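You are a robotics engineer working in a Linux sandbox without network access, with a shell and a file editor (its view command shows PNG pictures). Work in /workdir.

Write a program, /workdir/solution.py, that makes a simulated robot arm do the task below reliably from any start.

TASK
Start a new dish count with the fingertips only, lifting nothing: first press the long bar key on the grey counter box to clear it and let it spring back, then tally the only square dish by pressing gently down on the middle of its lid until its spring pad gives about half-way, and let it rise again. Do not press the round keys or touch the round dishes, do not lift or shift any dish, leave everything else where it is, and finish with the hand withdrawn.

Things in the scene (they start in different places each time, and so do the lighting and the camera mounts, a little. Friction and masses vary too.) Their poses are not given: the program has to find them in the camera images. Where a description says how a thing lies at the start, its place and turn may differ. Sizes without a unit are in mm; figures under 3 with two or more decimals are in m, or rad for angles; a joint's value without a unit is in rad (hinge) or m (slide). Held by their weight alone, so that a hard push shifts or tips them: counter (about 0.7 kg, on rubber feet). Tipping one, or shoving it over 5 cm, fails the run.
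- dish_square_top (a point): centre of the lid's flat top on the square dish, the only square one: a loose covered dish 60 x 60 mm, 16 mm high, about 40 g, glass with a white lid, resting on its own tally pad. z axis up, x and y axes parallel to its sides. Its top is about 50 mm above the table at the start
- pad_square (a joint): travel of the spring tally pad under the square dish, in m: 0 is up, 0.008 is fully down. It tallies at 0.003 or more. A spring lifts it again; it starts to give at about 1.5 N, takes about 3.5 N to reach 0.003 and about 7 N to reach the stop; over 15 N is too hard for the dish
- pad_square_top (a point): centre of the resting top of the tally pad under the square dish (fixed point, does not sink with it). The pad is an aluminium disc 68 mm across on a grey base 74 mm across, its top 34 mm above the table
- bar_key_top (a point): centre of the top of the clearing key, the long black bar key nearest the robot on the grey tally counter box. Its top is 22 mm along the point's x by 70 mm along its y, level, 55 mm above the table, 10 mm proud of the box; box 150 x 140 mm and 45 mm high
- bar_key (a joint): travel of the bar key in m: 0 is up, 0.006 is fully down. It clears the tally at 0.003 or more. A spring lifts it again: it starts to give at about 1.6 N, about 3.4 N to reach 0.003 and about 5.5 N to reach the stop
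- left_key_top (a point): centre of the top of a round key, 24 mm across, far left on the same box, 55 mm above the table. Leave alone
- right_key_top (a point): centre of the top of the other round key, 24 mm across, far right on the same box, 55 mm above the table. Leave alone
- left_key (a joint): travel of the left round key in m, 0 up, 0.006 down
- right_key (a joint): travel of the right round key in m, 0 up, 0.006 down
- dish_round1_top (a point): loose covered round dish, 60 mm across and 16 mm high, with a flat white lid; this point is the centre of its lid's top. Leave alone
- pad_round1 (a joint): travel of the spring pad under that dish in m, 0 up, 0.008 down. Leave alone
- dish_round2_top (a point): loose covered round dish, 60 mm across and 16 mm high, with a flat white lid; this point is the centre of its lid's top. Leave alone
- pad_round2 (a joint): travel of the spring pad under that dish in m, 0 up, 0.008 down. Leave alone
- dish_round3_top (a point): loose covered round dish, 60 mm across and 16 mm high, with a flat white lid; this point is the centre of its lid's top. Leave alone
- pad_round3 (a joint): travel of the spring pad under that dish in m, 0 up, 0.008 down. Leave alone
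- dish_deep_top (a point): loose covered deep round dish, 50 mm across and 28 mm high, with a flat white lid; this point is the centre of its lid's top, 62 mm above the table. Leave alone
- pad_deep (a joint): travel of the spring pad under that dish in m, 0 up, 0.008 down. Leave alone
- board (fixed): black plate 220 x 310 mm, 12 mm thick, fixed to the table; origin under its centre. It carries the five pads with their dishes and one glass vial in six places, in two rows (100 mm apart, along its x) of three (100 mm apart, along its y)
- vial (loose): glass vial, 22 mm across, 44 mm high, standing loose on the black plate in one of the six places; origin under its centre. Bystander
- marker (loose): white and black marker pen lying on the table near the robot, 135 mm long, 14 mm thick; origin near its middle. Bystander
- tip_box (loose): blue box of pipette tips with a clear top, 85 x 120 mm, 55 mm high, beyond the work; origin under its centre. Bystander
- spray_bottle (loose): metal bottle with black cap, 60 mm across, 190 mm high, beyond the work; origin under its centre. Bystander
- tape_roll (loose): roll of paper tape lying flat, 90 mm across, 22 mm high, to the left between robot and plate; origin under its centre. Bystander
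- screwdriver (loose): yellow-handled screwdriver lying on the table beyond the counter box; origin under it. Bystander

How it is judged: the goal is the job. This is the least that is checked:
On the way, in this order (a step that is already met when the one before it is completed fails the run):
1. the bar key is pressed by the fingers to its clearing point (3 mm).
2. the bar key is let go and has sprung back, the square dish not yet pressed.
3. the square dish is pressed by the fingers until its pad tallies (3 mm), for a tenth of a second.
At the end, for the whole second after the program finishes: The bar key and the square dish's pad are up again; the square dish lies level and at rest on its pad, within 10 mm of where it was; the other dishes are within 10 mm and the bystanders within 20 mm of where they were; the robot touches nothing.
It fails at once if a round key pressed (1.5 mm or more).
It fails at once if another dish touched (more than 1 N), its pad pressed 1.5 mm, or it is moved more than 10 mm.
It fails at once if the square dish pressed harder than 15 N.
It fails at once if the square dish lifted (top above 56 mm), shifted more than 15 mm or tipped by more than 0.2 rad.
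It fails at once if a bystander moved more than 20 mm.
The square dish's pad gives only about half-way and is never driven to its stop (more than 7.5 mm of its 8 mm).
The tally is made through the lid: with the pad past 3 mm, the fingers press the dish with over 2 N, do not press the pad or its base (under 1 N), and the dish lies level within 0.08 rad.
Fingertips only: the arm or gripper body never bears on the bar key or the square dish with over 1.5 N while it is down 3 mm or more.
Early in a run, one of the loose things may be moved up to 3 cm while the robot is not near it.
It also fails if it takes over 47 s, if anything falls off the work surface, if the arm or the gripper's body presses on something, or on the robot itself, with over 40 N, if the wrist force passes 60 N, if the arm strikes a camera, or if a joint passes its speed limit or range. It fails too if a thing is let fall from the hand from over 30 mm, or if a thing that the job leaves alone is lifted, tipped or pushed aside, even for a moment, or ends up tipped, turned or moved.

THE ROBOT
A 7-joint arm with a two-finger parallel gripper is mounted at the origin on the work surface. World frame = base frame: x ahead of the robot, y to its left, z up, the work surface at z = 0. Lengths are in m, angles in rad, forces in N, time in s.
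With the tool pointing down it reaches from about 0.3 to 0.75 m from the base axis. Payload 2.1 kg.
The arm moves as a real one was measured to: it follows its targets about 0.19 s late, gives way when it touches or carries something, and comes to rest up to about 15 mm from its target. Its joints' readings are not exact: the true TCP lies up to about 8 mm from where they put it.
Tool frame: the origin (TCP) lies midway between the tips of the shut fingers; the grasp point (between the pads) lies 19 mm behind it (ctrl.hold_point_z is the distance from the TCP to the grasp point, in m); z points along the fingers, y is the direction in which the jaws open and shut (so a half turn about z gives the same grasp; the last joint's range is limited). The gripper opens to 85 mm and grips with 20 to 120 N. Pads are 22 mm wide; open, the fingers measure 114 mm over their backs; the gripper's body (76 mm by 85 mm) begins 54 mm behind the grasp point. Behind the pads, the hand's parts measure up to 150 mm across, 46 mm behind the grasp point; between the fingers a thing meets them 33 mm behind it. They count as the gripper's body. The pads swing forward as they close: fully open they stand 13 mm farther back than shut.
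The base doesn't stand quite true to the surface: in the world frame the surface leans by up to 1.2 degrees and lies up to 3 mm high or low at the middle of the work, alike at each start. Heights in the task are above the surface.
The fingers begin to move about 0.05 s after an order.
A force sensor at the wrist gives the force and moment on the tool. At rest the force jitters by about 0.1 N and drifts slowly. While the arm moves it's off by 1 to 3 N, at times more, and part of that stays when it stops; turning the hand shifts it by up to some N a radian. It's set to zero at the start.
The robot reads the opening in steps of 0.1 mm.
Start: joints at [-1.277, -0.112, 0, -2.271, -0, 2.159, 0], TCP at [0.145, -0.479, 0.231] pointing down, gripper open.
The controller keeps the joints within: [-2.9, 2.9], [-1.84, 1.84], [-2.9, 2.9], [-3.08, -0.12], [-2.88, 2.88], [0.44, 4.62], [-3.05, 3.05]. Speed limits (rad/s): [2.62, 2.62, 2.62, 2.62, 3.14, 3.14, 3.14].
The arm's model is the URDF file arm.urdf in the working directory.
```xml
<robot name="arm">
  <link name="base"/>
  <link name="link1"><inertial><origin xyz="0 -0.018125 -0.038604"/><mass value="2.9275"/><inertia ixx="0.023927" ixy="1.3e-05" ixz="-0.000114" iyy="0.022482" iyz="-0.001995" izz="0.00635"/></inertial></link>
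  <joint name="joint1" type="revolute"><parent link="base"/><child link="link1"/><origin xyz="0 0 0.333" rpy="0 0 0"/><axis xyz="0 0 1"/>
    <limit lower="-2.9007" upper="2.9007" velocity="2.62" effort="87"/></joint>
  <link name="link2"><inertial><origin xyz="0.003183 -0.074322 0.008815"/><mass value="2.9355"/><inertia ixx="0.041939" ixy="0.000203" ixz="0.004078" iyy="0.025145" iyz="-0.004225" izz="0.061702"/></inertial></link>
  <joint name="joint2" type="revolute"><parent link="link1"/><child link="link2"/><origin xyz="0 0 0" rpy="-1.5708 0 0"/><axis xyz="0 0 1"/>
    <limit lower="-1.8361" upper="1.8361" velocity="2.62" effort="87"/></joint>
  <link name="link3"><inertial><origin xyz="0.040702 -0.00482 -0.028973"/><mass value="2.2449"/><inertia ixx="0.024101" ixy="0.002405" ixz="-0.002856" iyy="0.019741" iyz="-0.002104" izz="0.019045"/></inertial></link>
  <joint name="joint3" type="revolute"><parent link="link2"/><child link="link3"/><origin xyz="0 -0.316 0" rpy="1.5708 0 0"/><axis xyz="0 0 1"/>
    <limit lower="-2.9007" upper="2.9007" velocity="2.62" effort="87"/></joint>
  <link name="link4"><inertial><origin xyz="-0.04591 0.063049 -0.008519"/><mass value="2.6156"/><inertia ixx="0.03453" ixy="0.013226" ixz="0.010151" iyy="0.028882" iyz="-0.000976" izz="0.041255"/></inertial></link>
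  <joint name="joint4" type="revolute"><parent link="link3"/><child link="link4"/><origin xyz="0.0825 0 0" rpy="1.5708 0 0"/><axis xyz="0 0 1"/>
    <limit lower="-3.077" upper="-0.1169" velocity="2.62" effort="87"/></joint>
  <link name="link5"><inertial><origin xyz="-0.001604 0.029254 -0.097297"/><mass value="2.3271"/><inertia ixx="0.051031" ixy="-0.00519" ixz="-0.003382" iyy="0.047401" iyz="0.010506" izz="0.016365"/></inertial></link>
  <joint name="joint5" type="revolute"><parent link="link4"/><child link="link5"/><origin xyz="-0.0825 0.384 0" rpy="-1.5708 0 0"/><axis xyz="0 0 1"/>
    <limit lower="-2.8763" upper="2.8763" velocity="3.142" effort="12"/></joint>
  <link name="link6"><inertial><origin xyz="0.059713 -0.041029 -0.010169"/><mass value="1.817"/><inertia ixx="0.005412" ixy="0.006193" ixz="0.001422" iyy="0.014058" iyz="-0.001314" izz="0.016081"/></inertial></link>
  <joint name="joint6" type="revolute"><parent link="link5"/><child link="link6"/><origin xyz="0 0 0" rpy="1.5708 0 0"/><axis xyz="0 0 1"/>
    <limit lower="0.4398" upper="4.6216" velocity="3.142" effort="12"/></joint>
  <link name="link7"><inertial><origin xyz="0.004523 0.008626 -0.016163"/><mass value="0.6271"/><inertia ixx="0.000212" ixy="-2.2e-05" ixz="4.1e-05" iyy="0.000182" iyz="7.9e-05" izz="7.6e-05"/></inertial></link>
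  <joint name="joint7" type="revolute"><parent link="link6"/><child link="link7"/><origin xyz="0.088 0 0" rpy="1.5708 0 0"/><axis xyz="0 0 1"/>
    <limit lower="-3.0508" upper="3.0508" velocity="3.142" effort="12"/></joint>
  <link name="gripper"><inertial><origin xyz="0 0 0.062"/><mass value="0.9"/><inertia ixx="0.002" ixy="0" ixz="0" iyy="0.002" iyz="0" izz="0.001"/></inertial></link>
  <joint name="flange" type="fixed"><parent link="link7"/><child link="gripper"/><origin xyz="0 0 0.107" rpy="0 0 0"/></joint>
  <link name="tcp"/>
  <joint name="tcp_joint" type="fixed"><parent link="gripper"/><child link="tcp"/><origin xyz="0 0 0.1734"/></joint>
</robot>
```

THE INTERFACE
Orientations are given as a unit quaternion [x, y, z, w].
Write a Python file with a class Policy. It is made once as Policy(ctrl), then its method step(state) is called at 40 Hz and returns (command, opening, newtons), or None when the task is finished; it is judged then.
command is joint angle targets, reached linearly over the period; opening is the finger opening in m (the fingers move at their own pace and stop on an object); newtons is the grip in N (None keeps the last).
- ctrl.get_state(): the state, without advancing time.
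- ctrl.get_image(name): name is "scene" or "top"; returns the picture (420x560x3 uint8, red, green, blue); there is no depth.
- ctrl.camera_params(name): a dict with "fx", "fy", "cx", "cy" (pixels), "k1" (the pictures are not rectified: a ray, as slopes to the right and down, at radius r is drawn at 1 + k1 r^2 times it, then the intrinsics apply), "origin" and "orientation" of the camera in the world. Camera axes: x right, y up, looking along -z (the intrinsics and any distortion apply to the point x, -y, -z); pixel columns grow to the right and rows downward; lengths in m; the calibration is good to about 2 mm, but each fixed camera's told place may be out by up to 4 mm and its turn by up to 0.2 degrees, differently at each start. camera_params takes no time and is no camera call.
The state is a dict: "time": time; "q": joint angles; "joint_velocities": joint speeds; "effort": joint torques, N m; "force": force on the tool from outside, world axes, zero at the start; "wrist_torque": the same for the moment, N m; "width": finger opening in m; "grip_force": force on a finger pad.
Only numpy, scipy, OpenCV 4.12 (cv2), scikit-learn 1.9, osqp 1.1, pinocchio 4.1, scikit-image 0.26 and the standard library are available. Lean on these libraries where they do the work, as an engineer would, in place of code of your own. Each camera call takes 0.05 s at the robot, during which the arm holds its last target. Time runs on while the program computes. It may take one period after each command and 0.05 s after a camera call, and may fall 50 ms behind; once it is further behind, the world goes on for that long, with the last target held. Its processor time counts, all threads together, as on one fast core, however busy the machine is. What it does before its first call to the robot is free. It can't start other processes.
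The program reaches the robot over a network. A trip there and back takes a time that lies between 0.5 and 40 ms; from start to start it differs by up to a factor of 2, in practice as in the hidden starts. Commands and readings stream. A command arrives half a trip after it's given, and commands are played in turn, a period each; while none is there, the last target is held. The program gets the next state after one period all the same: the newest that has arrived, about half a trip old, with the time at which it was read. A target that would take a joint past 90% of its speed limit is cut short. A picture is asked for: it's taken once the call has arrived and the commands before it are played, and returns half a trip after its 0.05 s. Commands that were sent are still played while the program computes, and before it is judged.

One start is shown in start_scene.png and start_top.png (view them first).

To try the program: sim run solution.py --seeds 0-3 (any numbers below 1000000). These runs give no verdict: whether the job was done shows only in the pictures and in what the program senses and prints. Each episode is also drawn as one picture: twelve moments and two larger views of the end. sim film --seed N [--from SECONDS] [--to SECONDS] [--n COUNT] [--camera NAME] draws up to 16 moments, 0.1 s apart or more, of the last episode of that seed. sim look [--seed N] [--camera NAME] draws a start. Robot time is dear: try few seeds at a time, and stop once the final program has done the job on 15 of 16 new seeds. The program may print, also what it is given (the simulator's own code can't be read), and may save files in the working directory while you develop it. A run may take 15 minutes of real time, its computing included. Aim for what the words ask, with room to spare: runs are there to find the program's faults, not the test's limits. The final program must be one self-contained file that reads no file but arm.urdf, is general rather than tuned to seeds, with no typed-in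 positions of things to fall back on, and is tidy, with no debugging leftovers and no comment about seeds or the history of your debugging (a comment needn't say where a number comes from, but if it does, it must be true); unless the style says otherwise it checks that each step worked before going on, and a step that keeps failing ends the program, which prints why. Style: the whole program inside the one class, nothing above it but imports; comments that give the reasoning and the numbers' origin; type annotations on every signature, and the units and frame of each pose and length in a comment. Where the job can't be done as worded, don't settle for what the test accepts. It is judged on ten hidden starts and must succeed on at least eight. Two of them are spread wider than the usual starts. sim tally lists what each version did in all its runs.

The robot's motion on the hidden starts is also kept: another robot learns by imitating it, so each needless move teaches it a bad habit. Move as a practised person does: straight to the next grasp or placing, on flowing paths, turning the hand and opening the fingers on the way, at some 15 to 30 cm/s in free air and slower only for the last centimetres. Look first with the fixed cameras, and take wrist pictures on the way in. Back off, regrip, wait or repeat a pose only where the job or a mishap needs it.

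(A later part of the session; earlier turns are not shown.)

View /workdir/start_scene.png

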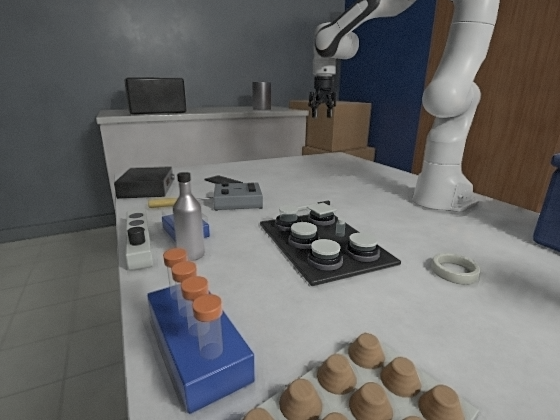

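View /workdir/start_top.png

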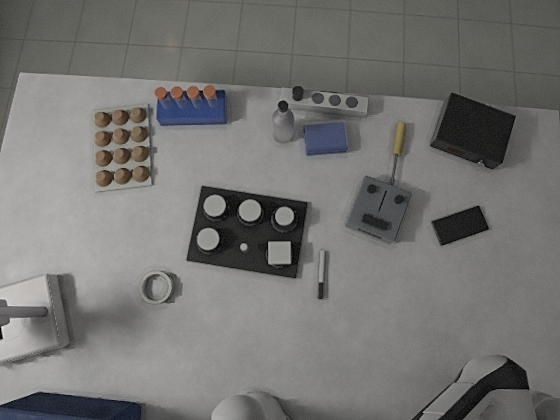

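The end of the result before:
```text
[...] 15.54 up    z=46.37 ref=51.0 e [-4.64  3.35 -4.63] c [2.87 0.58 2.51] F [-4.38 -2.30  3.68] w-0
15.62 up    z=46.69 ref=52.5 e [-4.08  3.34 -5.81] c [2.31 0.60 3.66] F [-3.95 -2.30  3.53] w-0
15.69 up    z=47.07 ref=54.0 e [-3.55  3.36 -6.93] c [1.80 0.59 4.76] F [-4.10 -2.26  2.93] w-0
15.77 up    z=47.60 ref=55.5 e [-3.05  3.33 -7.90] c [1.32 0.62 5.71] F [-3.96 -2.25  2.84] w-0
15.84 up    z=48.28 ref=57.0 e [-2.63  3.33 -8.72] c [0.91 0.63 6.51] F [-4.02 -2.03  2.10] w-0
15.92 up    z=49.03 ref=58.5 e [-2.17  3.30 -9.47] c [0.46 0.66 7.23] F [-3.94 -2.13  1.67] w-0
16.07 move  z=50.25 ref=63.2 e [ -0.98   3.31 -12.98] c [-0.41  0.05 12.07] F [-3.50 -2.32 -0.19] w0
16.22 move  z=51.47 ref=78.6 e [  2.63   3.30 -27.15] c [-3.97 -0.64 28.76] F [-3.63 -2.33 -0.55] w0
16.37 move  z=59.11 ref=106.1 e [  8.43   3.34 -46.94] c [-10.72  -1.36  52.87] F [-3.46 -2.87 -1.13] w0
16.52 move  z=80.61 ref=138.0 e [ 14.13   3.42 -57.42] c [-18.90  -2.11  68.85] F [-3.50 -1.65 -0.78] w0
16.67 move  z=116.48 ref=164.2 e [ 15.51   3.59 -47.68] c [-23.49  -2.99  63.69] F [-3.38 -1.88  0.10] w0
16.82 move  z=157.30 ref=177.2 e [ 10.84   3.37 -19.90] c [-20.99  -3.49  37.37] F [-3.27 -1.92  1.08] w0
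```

View /workdir/pics/film_3_0.png

```bash
cd /workdir; cat > /tmp/v.py <<'E'
import sys,glob,pickle,numpy as np,cv2
log,ims=pickle.load(open(sorted(glob.glob('/workdir/data/r*.pkl'))[-1],'rb'))
from scipy.spatial.transform import Rotation as R
def proj(p,P):
    c=(P-p['origin'])@R.from_quat(p['orientation']).as_matrix()
    x=c[...,0]/-c[...,2]; y=c[...,1]/c[...,2]; s=1+p['k1']*(x*x+y*y)
    return np.stack([p['cx']+p['fx']*x*s,p['cy']+p['fy']*y*s],-1)
o=[]
for t,n,im,cam in ims[1:]:
    l=min(log,key=lambda l:abs(l['time']-t)); u,v=proj(cam,l['pos'])
    M=np.array([[5,0,350-5*u],[0,5,350-5*v]]); c=cv2.warpAffine(im[...,::-1],M,(700,550),flags=cv2.INTER_CUBIC); cv2.circle(c,(350,350),3,(0,0,255),-1);o.append(c)
cv2.imwrite('/tmp/m.png',np.vstack([np.hstack(o[:2]),np.hstack(o[2:])]))
np.set_printoptions(precision=1,suppress=True,linewidth=200,floatmode='fixed')
for l in log[::8]: print(f"{l['time']:.2f}",l['tag'],(l['cmd']-l['q'])*1e3,l['joint_velocities']*1e3)
E
python3 /tmp/v.py
```

View /tmp/m.png

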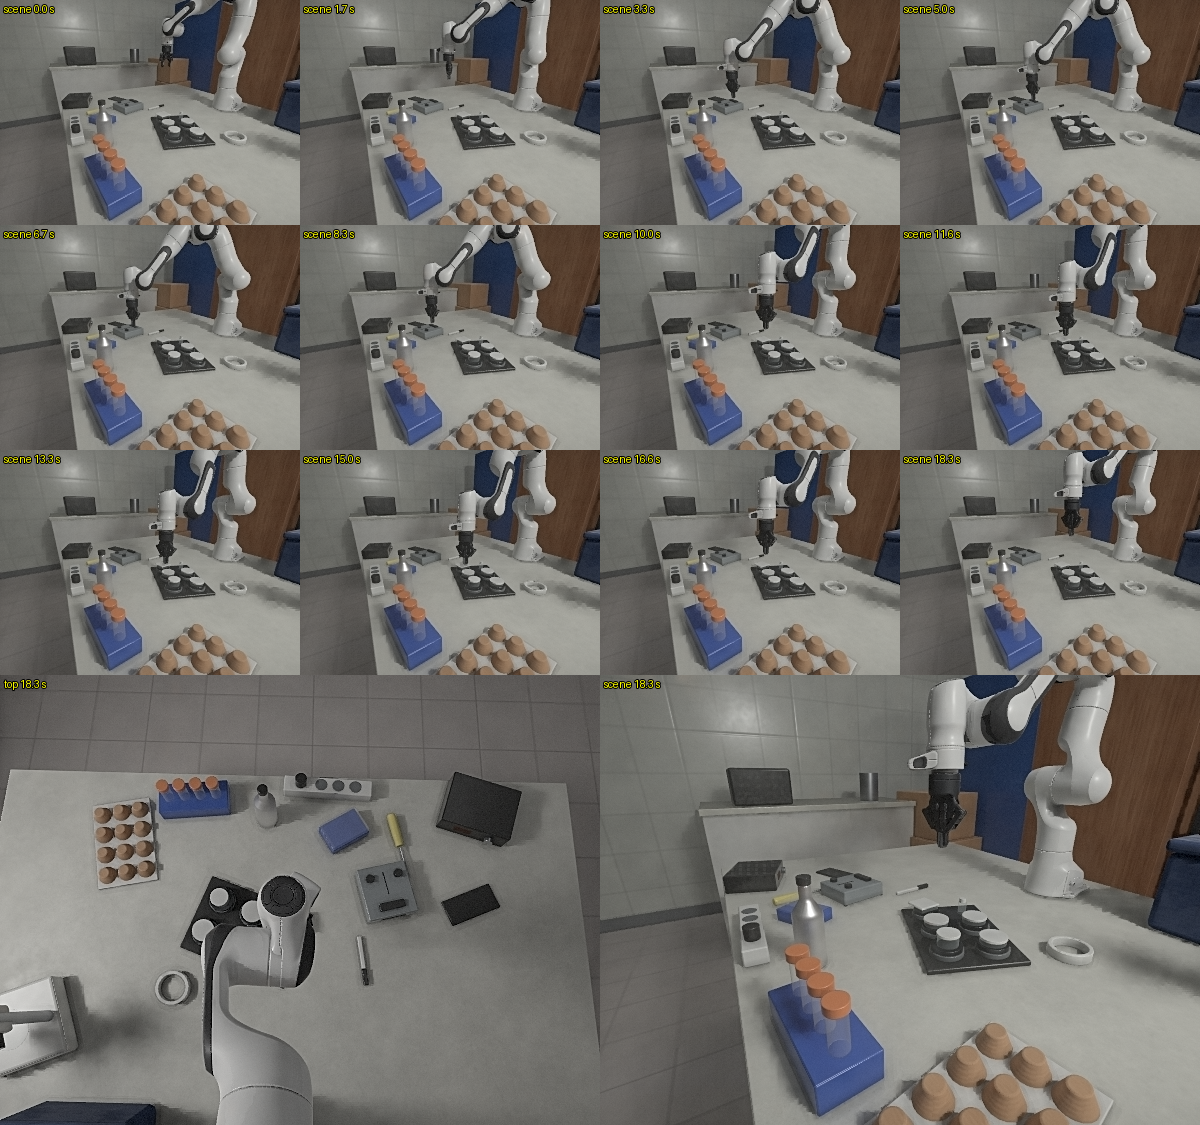

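```text
0.00 move [ 0.0 -1.0  0.0 -1.3 -0.0  1.7 -0.0] [-2.7 -1.2 -2.1 -0.0  1.2  4.6  0.7]
0.26 move [ 4.8 -4.8  0.0  1.0  0.0 -4.0 -4.0] [-0.6  1.5 -1.2 -0.6 -1.5 -1.6  2.7]
0.46 move [ 28.9 -12.9  -0.1  -0.5  -0.0  -9.9 -25.0] [30.2 -0.0  1.7  1.8  0.6  3.4 -2.5]
0.66 move [ 65.5 -21.0  -1.2 -10.2  -0.0  -7.9 -57.4] [ 172.2   -0.1    8.5    2.4    0.5    1.3 -135.0]
0.86 move [101.4 -19.9  -4.3 -25.0  -0.0   8.3 -89.1] [ 336.3   -4.0   13.2  -10.0   -0.0    0.3 -259.8]
1.06 move [ 128.9    2.3   -8.1  -27.6   -0.0   41.9 -118.0] [ 484.8   -0.3    9.6  -66.6    1.0    0.0 -372.6]
1.26 move [ 142.1   55.7  -11.4   -0.6   -0.0   73.9 -141.5] [ 581.4   51.4    4.2  -85.0   -1.9  178.4 -468.9]
1.46 move [ 138.6  114.3  -14.1   46.9   -0.0   77.8 -157.1] [ 604.0  263.2    0.3    1.3   -0.9  306.7 -542.7]
1.66 move [ 121.3  154.0  -16.3  104.0   -0.0   56.2 -160.9] [ 551.2  450.9   -4.3  164.8   -0.6  284.6 -579.2]
1.86 move [  96.2  162.1  -18.6  131.8   -0.0   36.3 -149.6] [ 445.9  553.4   -1.7  360.4   -0.4  187.2 -563.8]
2.06 move [  69.2  141.2  -20.9  125.5   -0.1   24.1 -122.7] [ 316.8  544.2   -1.5  412.0   -1.0  116.2 -480.5]
2.26 move [ 44.4 101.1 -23.1  95.0  -0.1  18.9 -85.1] [ 189.0  433.2    0.8  346.9    1.8   74.1 -341.9]
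2.46 move [ 24.8  55.1 -23.9  53.8  -0.1  18.1 -45.8] [  87.9  272.9  -15.6  212.9   -1.0   50.8 -186.4]
2.66 pre [ 13.6  18.9 -21.3  21.4  -0.0  16.3 -18.2] [  7.3 103.2 -15.9  74.0  -1.1  33.6 -44.9]
2.86 pre [ 13.5  14.7 -16.8  16.0  -0.1  16.4 -15.1] [ -0.1  -0.6 -19.1   0.5   2.3   3.3  -5.4]
3.06 down [ 13.5  18.2 -15.6  15.5  -0.1  19.2 -14.8] [-0.8  4.7 -2.0 -0.3 -0.2  7.3  0.6]
3.26 down [ 13.5  19.4 -15.6  15.1  -0.1  20.4 -14.8] [ 0.4 19.2 -0.7 -0.6 -0.8 17.3  2.9]
3.46 down [ 13.5  18.6 -15.6  14.7  -0.1  20.2 -14.8] [-1.4 22.7  0.6 -0.3  1.5 22.3 -0.0]
3.66 down [ 13.5  18.1 -15.6  14.4  -0.1  20.2 -14.8] [ 1.1 21.6  1.5 -3.1 -1.0 18.4  0.7]
3.86 down [ 13.5  18.1 -15.6  14.1  -0.1  20.4 -14.8] [ 0.6 18.9 -0.8  1.0  2.4 17.2 -0.3]
4.06 down [ 13.5  18.1 -15.5  13.9  -0.1  20.6 -14.8] [ 2.7 18.7  0.3  1.5 -1.7 19.6 -0.9]
4.26 down [ 13.5  17.9 -15.6  13.7  -0.1  20.8 -14.8] [ 0.2 19.4  0.8  1.2  0.3 18.3  3.0]
4.46 down [ 13.4  17.8 -15.6  13.4  -0.1  20.9 -14.8] [-2.0 18.8  0.0  0.1 -1.1 18.8 -2.3]
4.66 down [ 13.5  19.9 -15.6  13.2  -0.1  23.1 -14.8] [-1.2 -0.1  0.3 -1.0 -1.3  1.2  0.2]
4.86 down [ 13.5  23.2 -15.6  13.1  -0.1  26.5 -14.8] [-0.6  8.9  1.7 -1.1 -1.2  9.9 -0.3]
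5.06 down [ 13.5  24.7 -15.6  13.0  -0.1  28.2 -14.8] [-1.5 13.6 -0.9 -0.2  1.0 14.3  0.8]
5.26 down [ 13.5  26.5 -15.6  12.9  -0.1  29.9 -14.7] [-1.0  6.1  0.4  0.5 -0.1  9.6 -1.5]
5.46 down [ 13.5  28.4 -15.6  12.8  -0.1  31.9 -14.8] [-2.6  8.4 -1.6  1.6 -0.2 11.4  3.1]
5.66 down [ 13.5  30.3 -15.5  12.8  -0.1  33.7 -14.8] [ 0.7 11.0 -0.0  0.3 -0.8 11.1  0.6]
5.86 down [ 13.5  32.2 -15.6  12.9  -0.1  35.6 -14.8] [ 0.9  8.2  0.6 -1.5  0.7 10.1 -1.1]
6.06 hold [ 13.5  32.3 -15.5  12.9  -0.1  35.6 -14.8] [-1.0  0.6 -0.2 -0.4  2.2 -0.6 -0.2]
6.26 hold [ 13.5  32.3 -15.5  12.9  -0.1  35.6 -14.8] [-0.8 -1.8 -1.7 -1.9  0.6 -2.1 -2.0]
6.46 hold [ 13.4  32.3 -15.5  12.9  -0.1  35.6 -14.8] [-0.3  3.8 -2.1  0.8  0.5 -0.1 -0.3]
6.66 hold [ 13.5  32.4 -15.5  12.9  -0.1  35.6 -14.8] [ 0.7 -0.4 -0.2 -0.0 -0.9  2.3  0.7]
6.98 up [ 13.5  24.6 -15.5  12.9  -0.1  27.9 -14.8] [-1.1 -0.5  3.4 -2.0  2.2 -1.4  0.4]
7.18 up [ 13.5  16.9 -15.5  12.9  -0.1  20.0 -14.8] [ 2.3 -2.5  1.9 -0.5  0.2 -1.4  2.0]
7.38 up [ 13.5   9.3 -15.5  13.0  -0.1  12.2 -14.8] [ 1.8 -1.6 -0.1 -2.2 -0.4 -3.0 -2.2]
7.58 up [ 13.5   2.3 -15.5  13.4  -0.1   4.3 -14.7] [ 0.0 -5.6  2.7  0.1  1.7 -2.3  0.7]
7.78 up [ 13.5  -2.6 -15.5  13.9  -0.1  -3.7 -14.8] [ -3.3 -21.3  -0.7  -2.6   1.4   3.4   1.0]
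7.98 move [ 13.6 -28.2 -14.4   3.4  -0.1 -23.6  -5.4] [  1.3 -27.6  -2.0  -2.0   1.9   2.4  -0.1]
8.18 move [ 24.4 -72.3 -13.4 -24.9  -0.1 -53.1  15.0] [  5.5 -93.5   0.9  -0.3  -0.0 -30.0  -2.1]
8.38 move [  47.0 -118.1  -12.4  -78.6   -0.1  -53.2   50.5] [  76.6 -242.9   -1.3  -63.1    1.6 -186.3   83.3]
8.58 move [  69.6 -142.2  -11.4 -125.6   -0.1  -30.9   77.3] [ 195.9 -396.0    0.3 -284.1   -0.6 -142.1  232.3]
8.78 move [  85.9 -141.8  -10.4 -144.6   -0.1   -9.0   94.4] [ 301.9 -450.7   -2.2 -430.4   -1.2  -44.7  330.8]
8.98 move [  96.5 -123.3   -9.4 -138.8   -0.1    9.2  105.0] [ 372.4 -416.1    0.5 -471.5   -2.1   -1.7  398.9]
9.18 move [  99.7  -90.5   -8.4 -119.4   -0.1   39.1  108.0] [ 410.8 -328.4   -1.4 -413.4   -0.2    1.5  433.0]
9.38 move [ 92.3 -48.8  -7.4 -93.9  -0.1  73.2 100.4] [ 412.2 -196.8   -0.0 -343.4   -0.3  154.4  422.2]
9.58 move [ 73.3 -10.0  -6.3 -63.1  -0.1  82.2  81.2] [ 355.6  -33.0   -2.5 -252.3   -2.1  257.6  364.6]
9.78 move [ 46.8  23.9  -5.3 -31.0  -0.1  79.2  54.5] [ 246.7    5.8   -0.9 -188.8   -0.3  252.2  257.3]
9.98 move [20.5 51.9 -4.3 -1.6 -0.1 69.8 27.6] [117.9 119.0  -0.0 -76.2   2.8 228.3 126.9]
10.18 pre [ 5.2 44.0 -3.4 11.8 -0.1 45.3 11.4] [ 13.6 180.9   0.4   0.2  -0.5 183.6  17.4]
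10.38 pre [ 5.1 19.6 -3.4 11.4 -0.1 23.5 11.1] [-0.8 91.7 -2.3 -1.7 -0.2 76.9 -0.7]
10.58 down [ 5.0 16.3 -3.5 11.0 -0.1 20.9 11.1] [ 1.0  8.0  1.5 -0.8 -1.1 18.0 -0.6]
10.78 down [ 5.1 20.1 -3.4 10.7 -0.1 23.5 11.1] [ 0.4  9.3  0.9 -2.1 -1.1 16.6 -2.3]
10.98 down [ 5.1 21.1 -3.4 10.4 -0.2 24.5 11.1] [-0.5 26.9  2.3 -2.5 -0.7 24.0 -0.4]
11.18 down [ 5.1 20.4 -3.4 10.1 -0.1 24.3 11.1] [-0.2 28.0  0.7  0.4  1.0 26.4 -0.2]
11.38 down [ 5.1 20.0 -3.4  9.8 -0.1 24.3 11.1] [ 0.8 25.3 -1.6  2.9 -1.3 24.1  1.6]
11.58 down [ 5.1 20.0 -3.5  9.6 -0.1 24.5 11.1] [-0.6 23.6  0.6 -1.0  1.6 22.1 -0.0]
11.78 down [ 5.1 20.0 -3.4  9.5 -0.1 24.7 11.0] [ 1.4 25.6 -0.6  3.5 -4.0 21.9  1.3]
11.98 down [ 5.1 20.0 -3.4  9.3 -0.1 24.8 11.1] [ 0.8 25.2  0.4  0.3 -1.6 25.6  1.2]
12.18 down [ 5.1 19.9 -3.4  9.2 -0.1 24.9 11.1] [-0.3 25.8 -1.2  0.0  0.9 24.9  1.0]
12.38 down [ 5.1 19.9 -3.4  9.2 -0.1 25.0 11.1] [ 1.5 25.3  0.5 -0.3  0.2 24.9  1.2]
12.58 down [ 5.1 19.9 -3.4  9.1 -0.2 25.1 11.1] [ 2.9 27.5  0.4  0.3  0.3 24.3  1.6]
12.78 down [ 5.1 20.0 -3.4  9.1 -0.1 25.2 11.0] [ 0.4 23.6 -0.8 -2.0 -1.5 24.3  1.0]
12.98 down [ 5.1 20.0 -3.5  9.1 -0.1 25.2 11.1] [-2.0 24.5 -2.5  0.6  1.4 24.6  2.8]
13.18 down [ 5.1 20.1 -3.4  9.2 -0.2 25.2 11.1] [-0.9 23.8  0.2 -0.2 -0.3 23.2  1.2]
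13.38 down [ 5.1 23.8 -3.4  9.3 -0.1 27.0 11.0] [-1.0  3.2  0.8 -1.3  2.2 12.1 -3.1]
13.58 down [ 5.1 26.9 -3.4  9.4 -0.1 28.8 11.1] [ 1.9 17.7  2.9  1.6  1.1 21.6 -1.6]
13.78 down [ 5.0 28.8 -3.4  9.6 -0.1 29.6 11.1] [-0.9 15.6  0.6  1.9 -0.2 21.5 -0.6]
13.98 down [ 5.0 31.3 -3.4  9.8 -0.1 30.7 11.1] [-1.0 10.4 -3.5  1.6 -2.9 21.2  0.7]
14.18 hold [ 5.1 30.5 -3.5  9.9 -0.1 28.7 11.1] [-1.7 15.0  1.1  1.1  0.4 19.6  0.4]
14.38 hold [ 5.1 29.2 -3.5  9.9 -0.1 26.8 11.1] [-1.0  0.3 -0.9  2.7  0.7  2.4  0.2]
14.58 hold [ 5.1 29.2 -3.4  9.9 -0.1 26.7 11.1] [ 1.2 -1.2  1.5 -1.4 -0.2 -0.3  0.3]
14.78 hold [ 5.0 29.2 -3.4  9.9 -0.1 26.6 11.1] [ 0.3  0.7 -0.8 -0.5 -0.8  1.9  1.7]
15.12 up [ 5.1 20.0 -3.4  9.5 -0.1 17.8 11.1] [ 0.2  1.2  0.7 -1.7 -3.3 -0.2 -0.3]
15.32 up [ 5.1  9.7 -3.4  8.8 -0.2  7.7 11.1] [ 0.4 -1.5 -0.3  8.7 -0.2 -0.5  3.1]
15.52 up [ 5.1 -0.6 -3.4  6.1 -0.1 -2.3 11.1] [ 0.1 -0.3 -0.4 14.0  0.7 -0.4  0.2]
15.72 up [  5.1 -10.4  -3.4   3.7  -0.1 -12.5  11.1] [ 0.1 -6.2 -0.8  5.0  0.0 -0.2  2.0]
15.92 up [  5.0 -16.9  -3.4   3.6  -0.2 -22.8  11.1] [  0.8 -22.3   2.7  -0.4  -1.3  -0.4   1.4]
16.12 move [  2.2 -40.1  -2.6   6.4  -0.2 -56.9   8.6] [  0.4 -10.4   0.1   1.7  -1.3   0.3  -0.3]
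16.32 move [  -1.3 -124.3   -1.5   -6.8   -0.2 -128.8    5.4] [   0.7 -156.2    0.9   26.1    1.5 -234.1   -2.4]
16.52 move [  -5.2 -200.1   -0.5  -22.4   -0.2 -180.1    1.9] [   0.1 -517.0   -0.2    5.2    0.4 -568.1    2.5]
16.72 move [  -8.9 -175.1    0.5  -24.1   -0.2 -149.3   -1.7] [  -7.3 -728.3   -0.0   -2.1    0.5 -715.3    1.4]
16.92 move [-10.2 -68.5   1.5 -24.6  -0.2 -51.8  -5.0] [ -12.3 -521.7   -2.0  -28.8   -0.4 -426.8    3.2]
```

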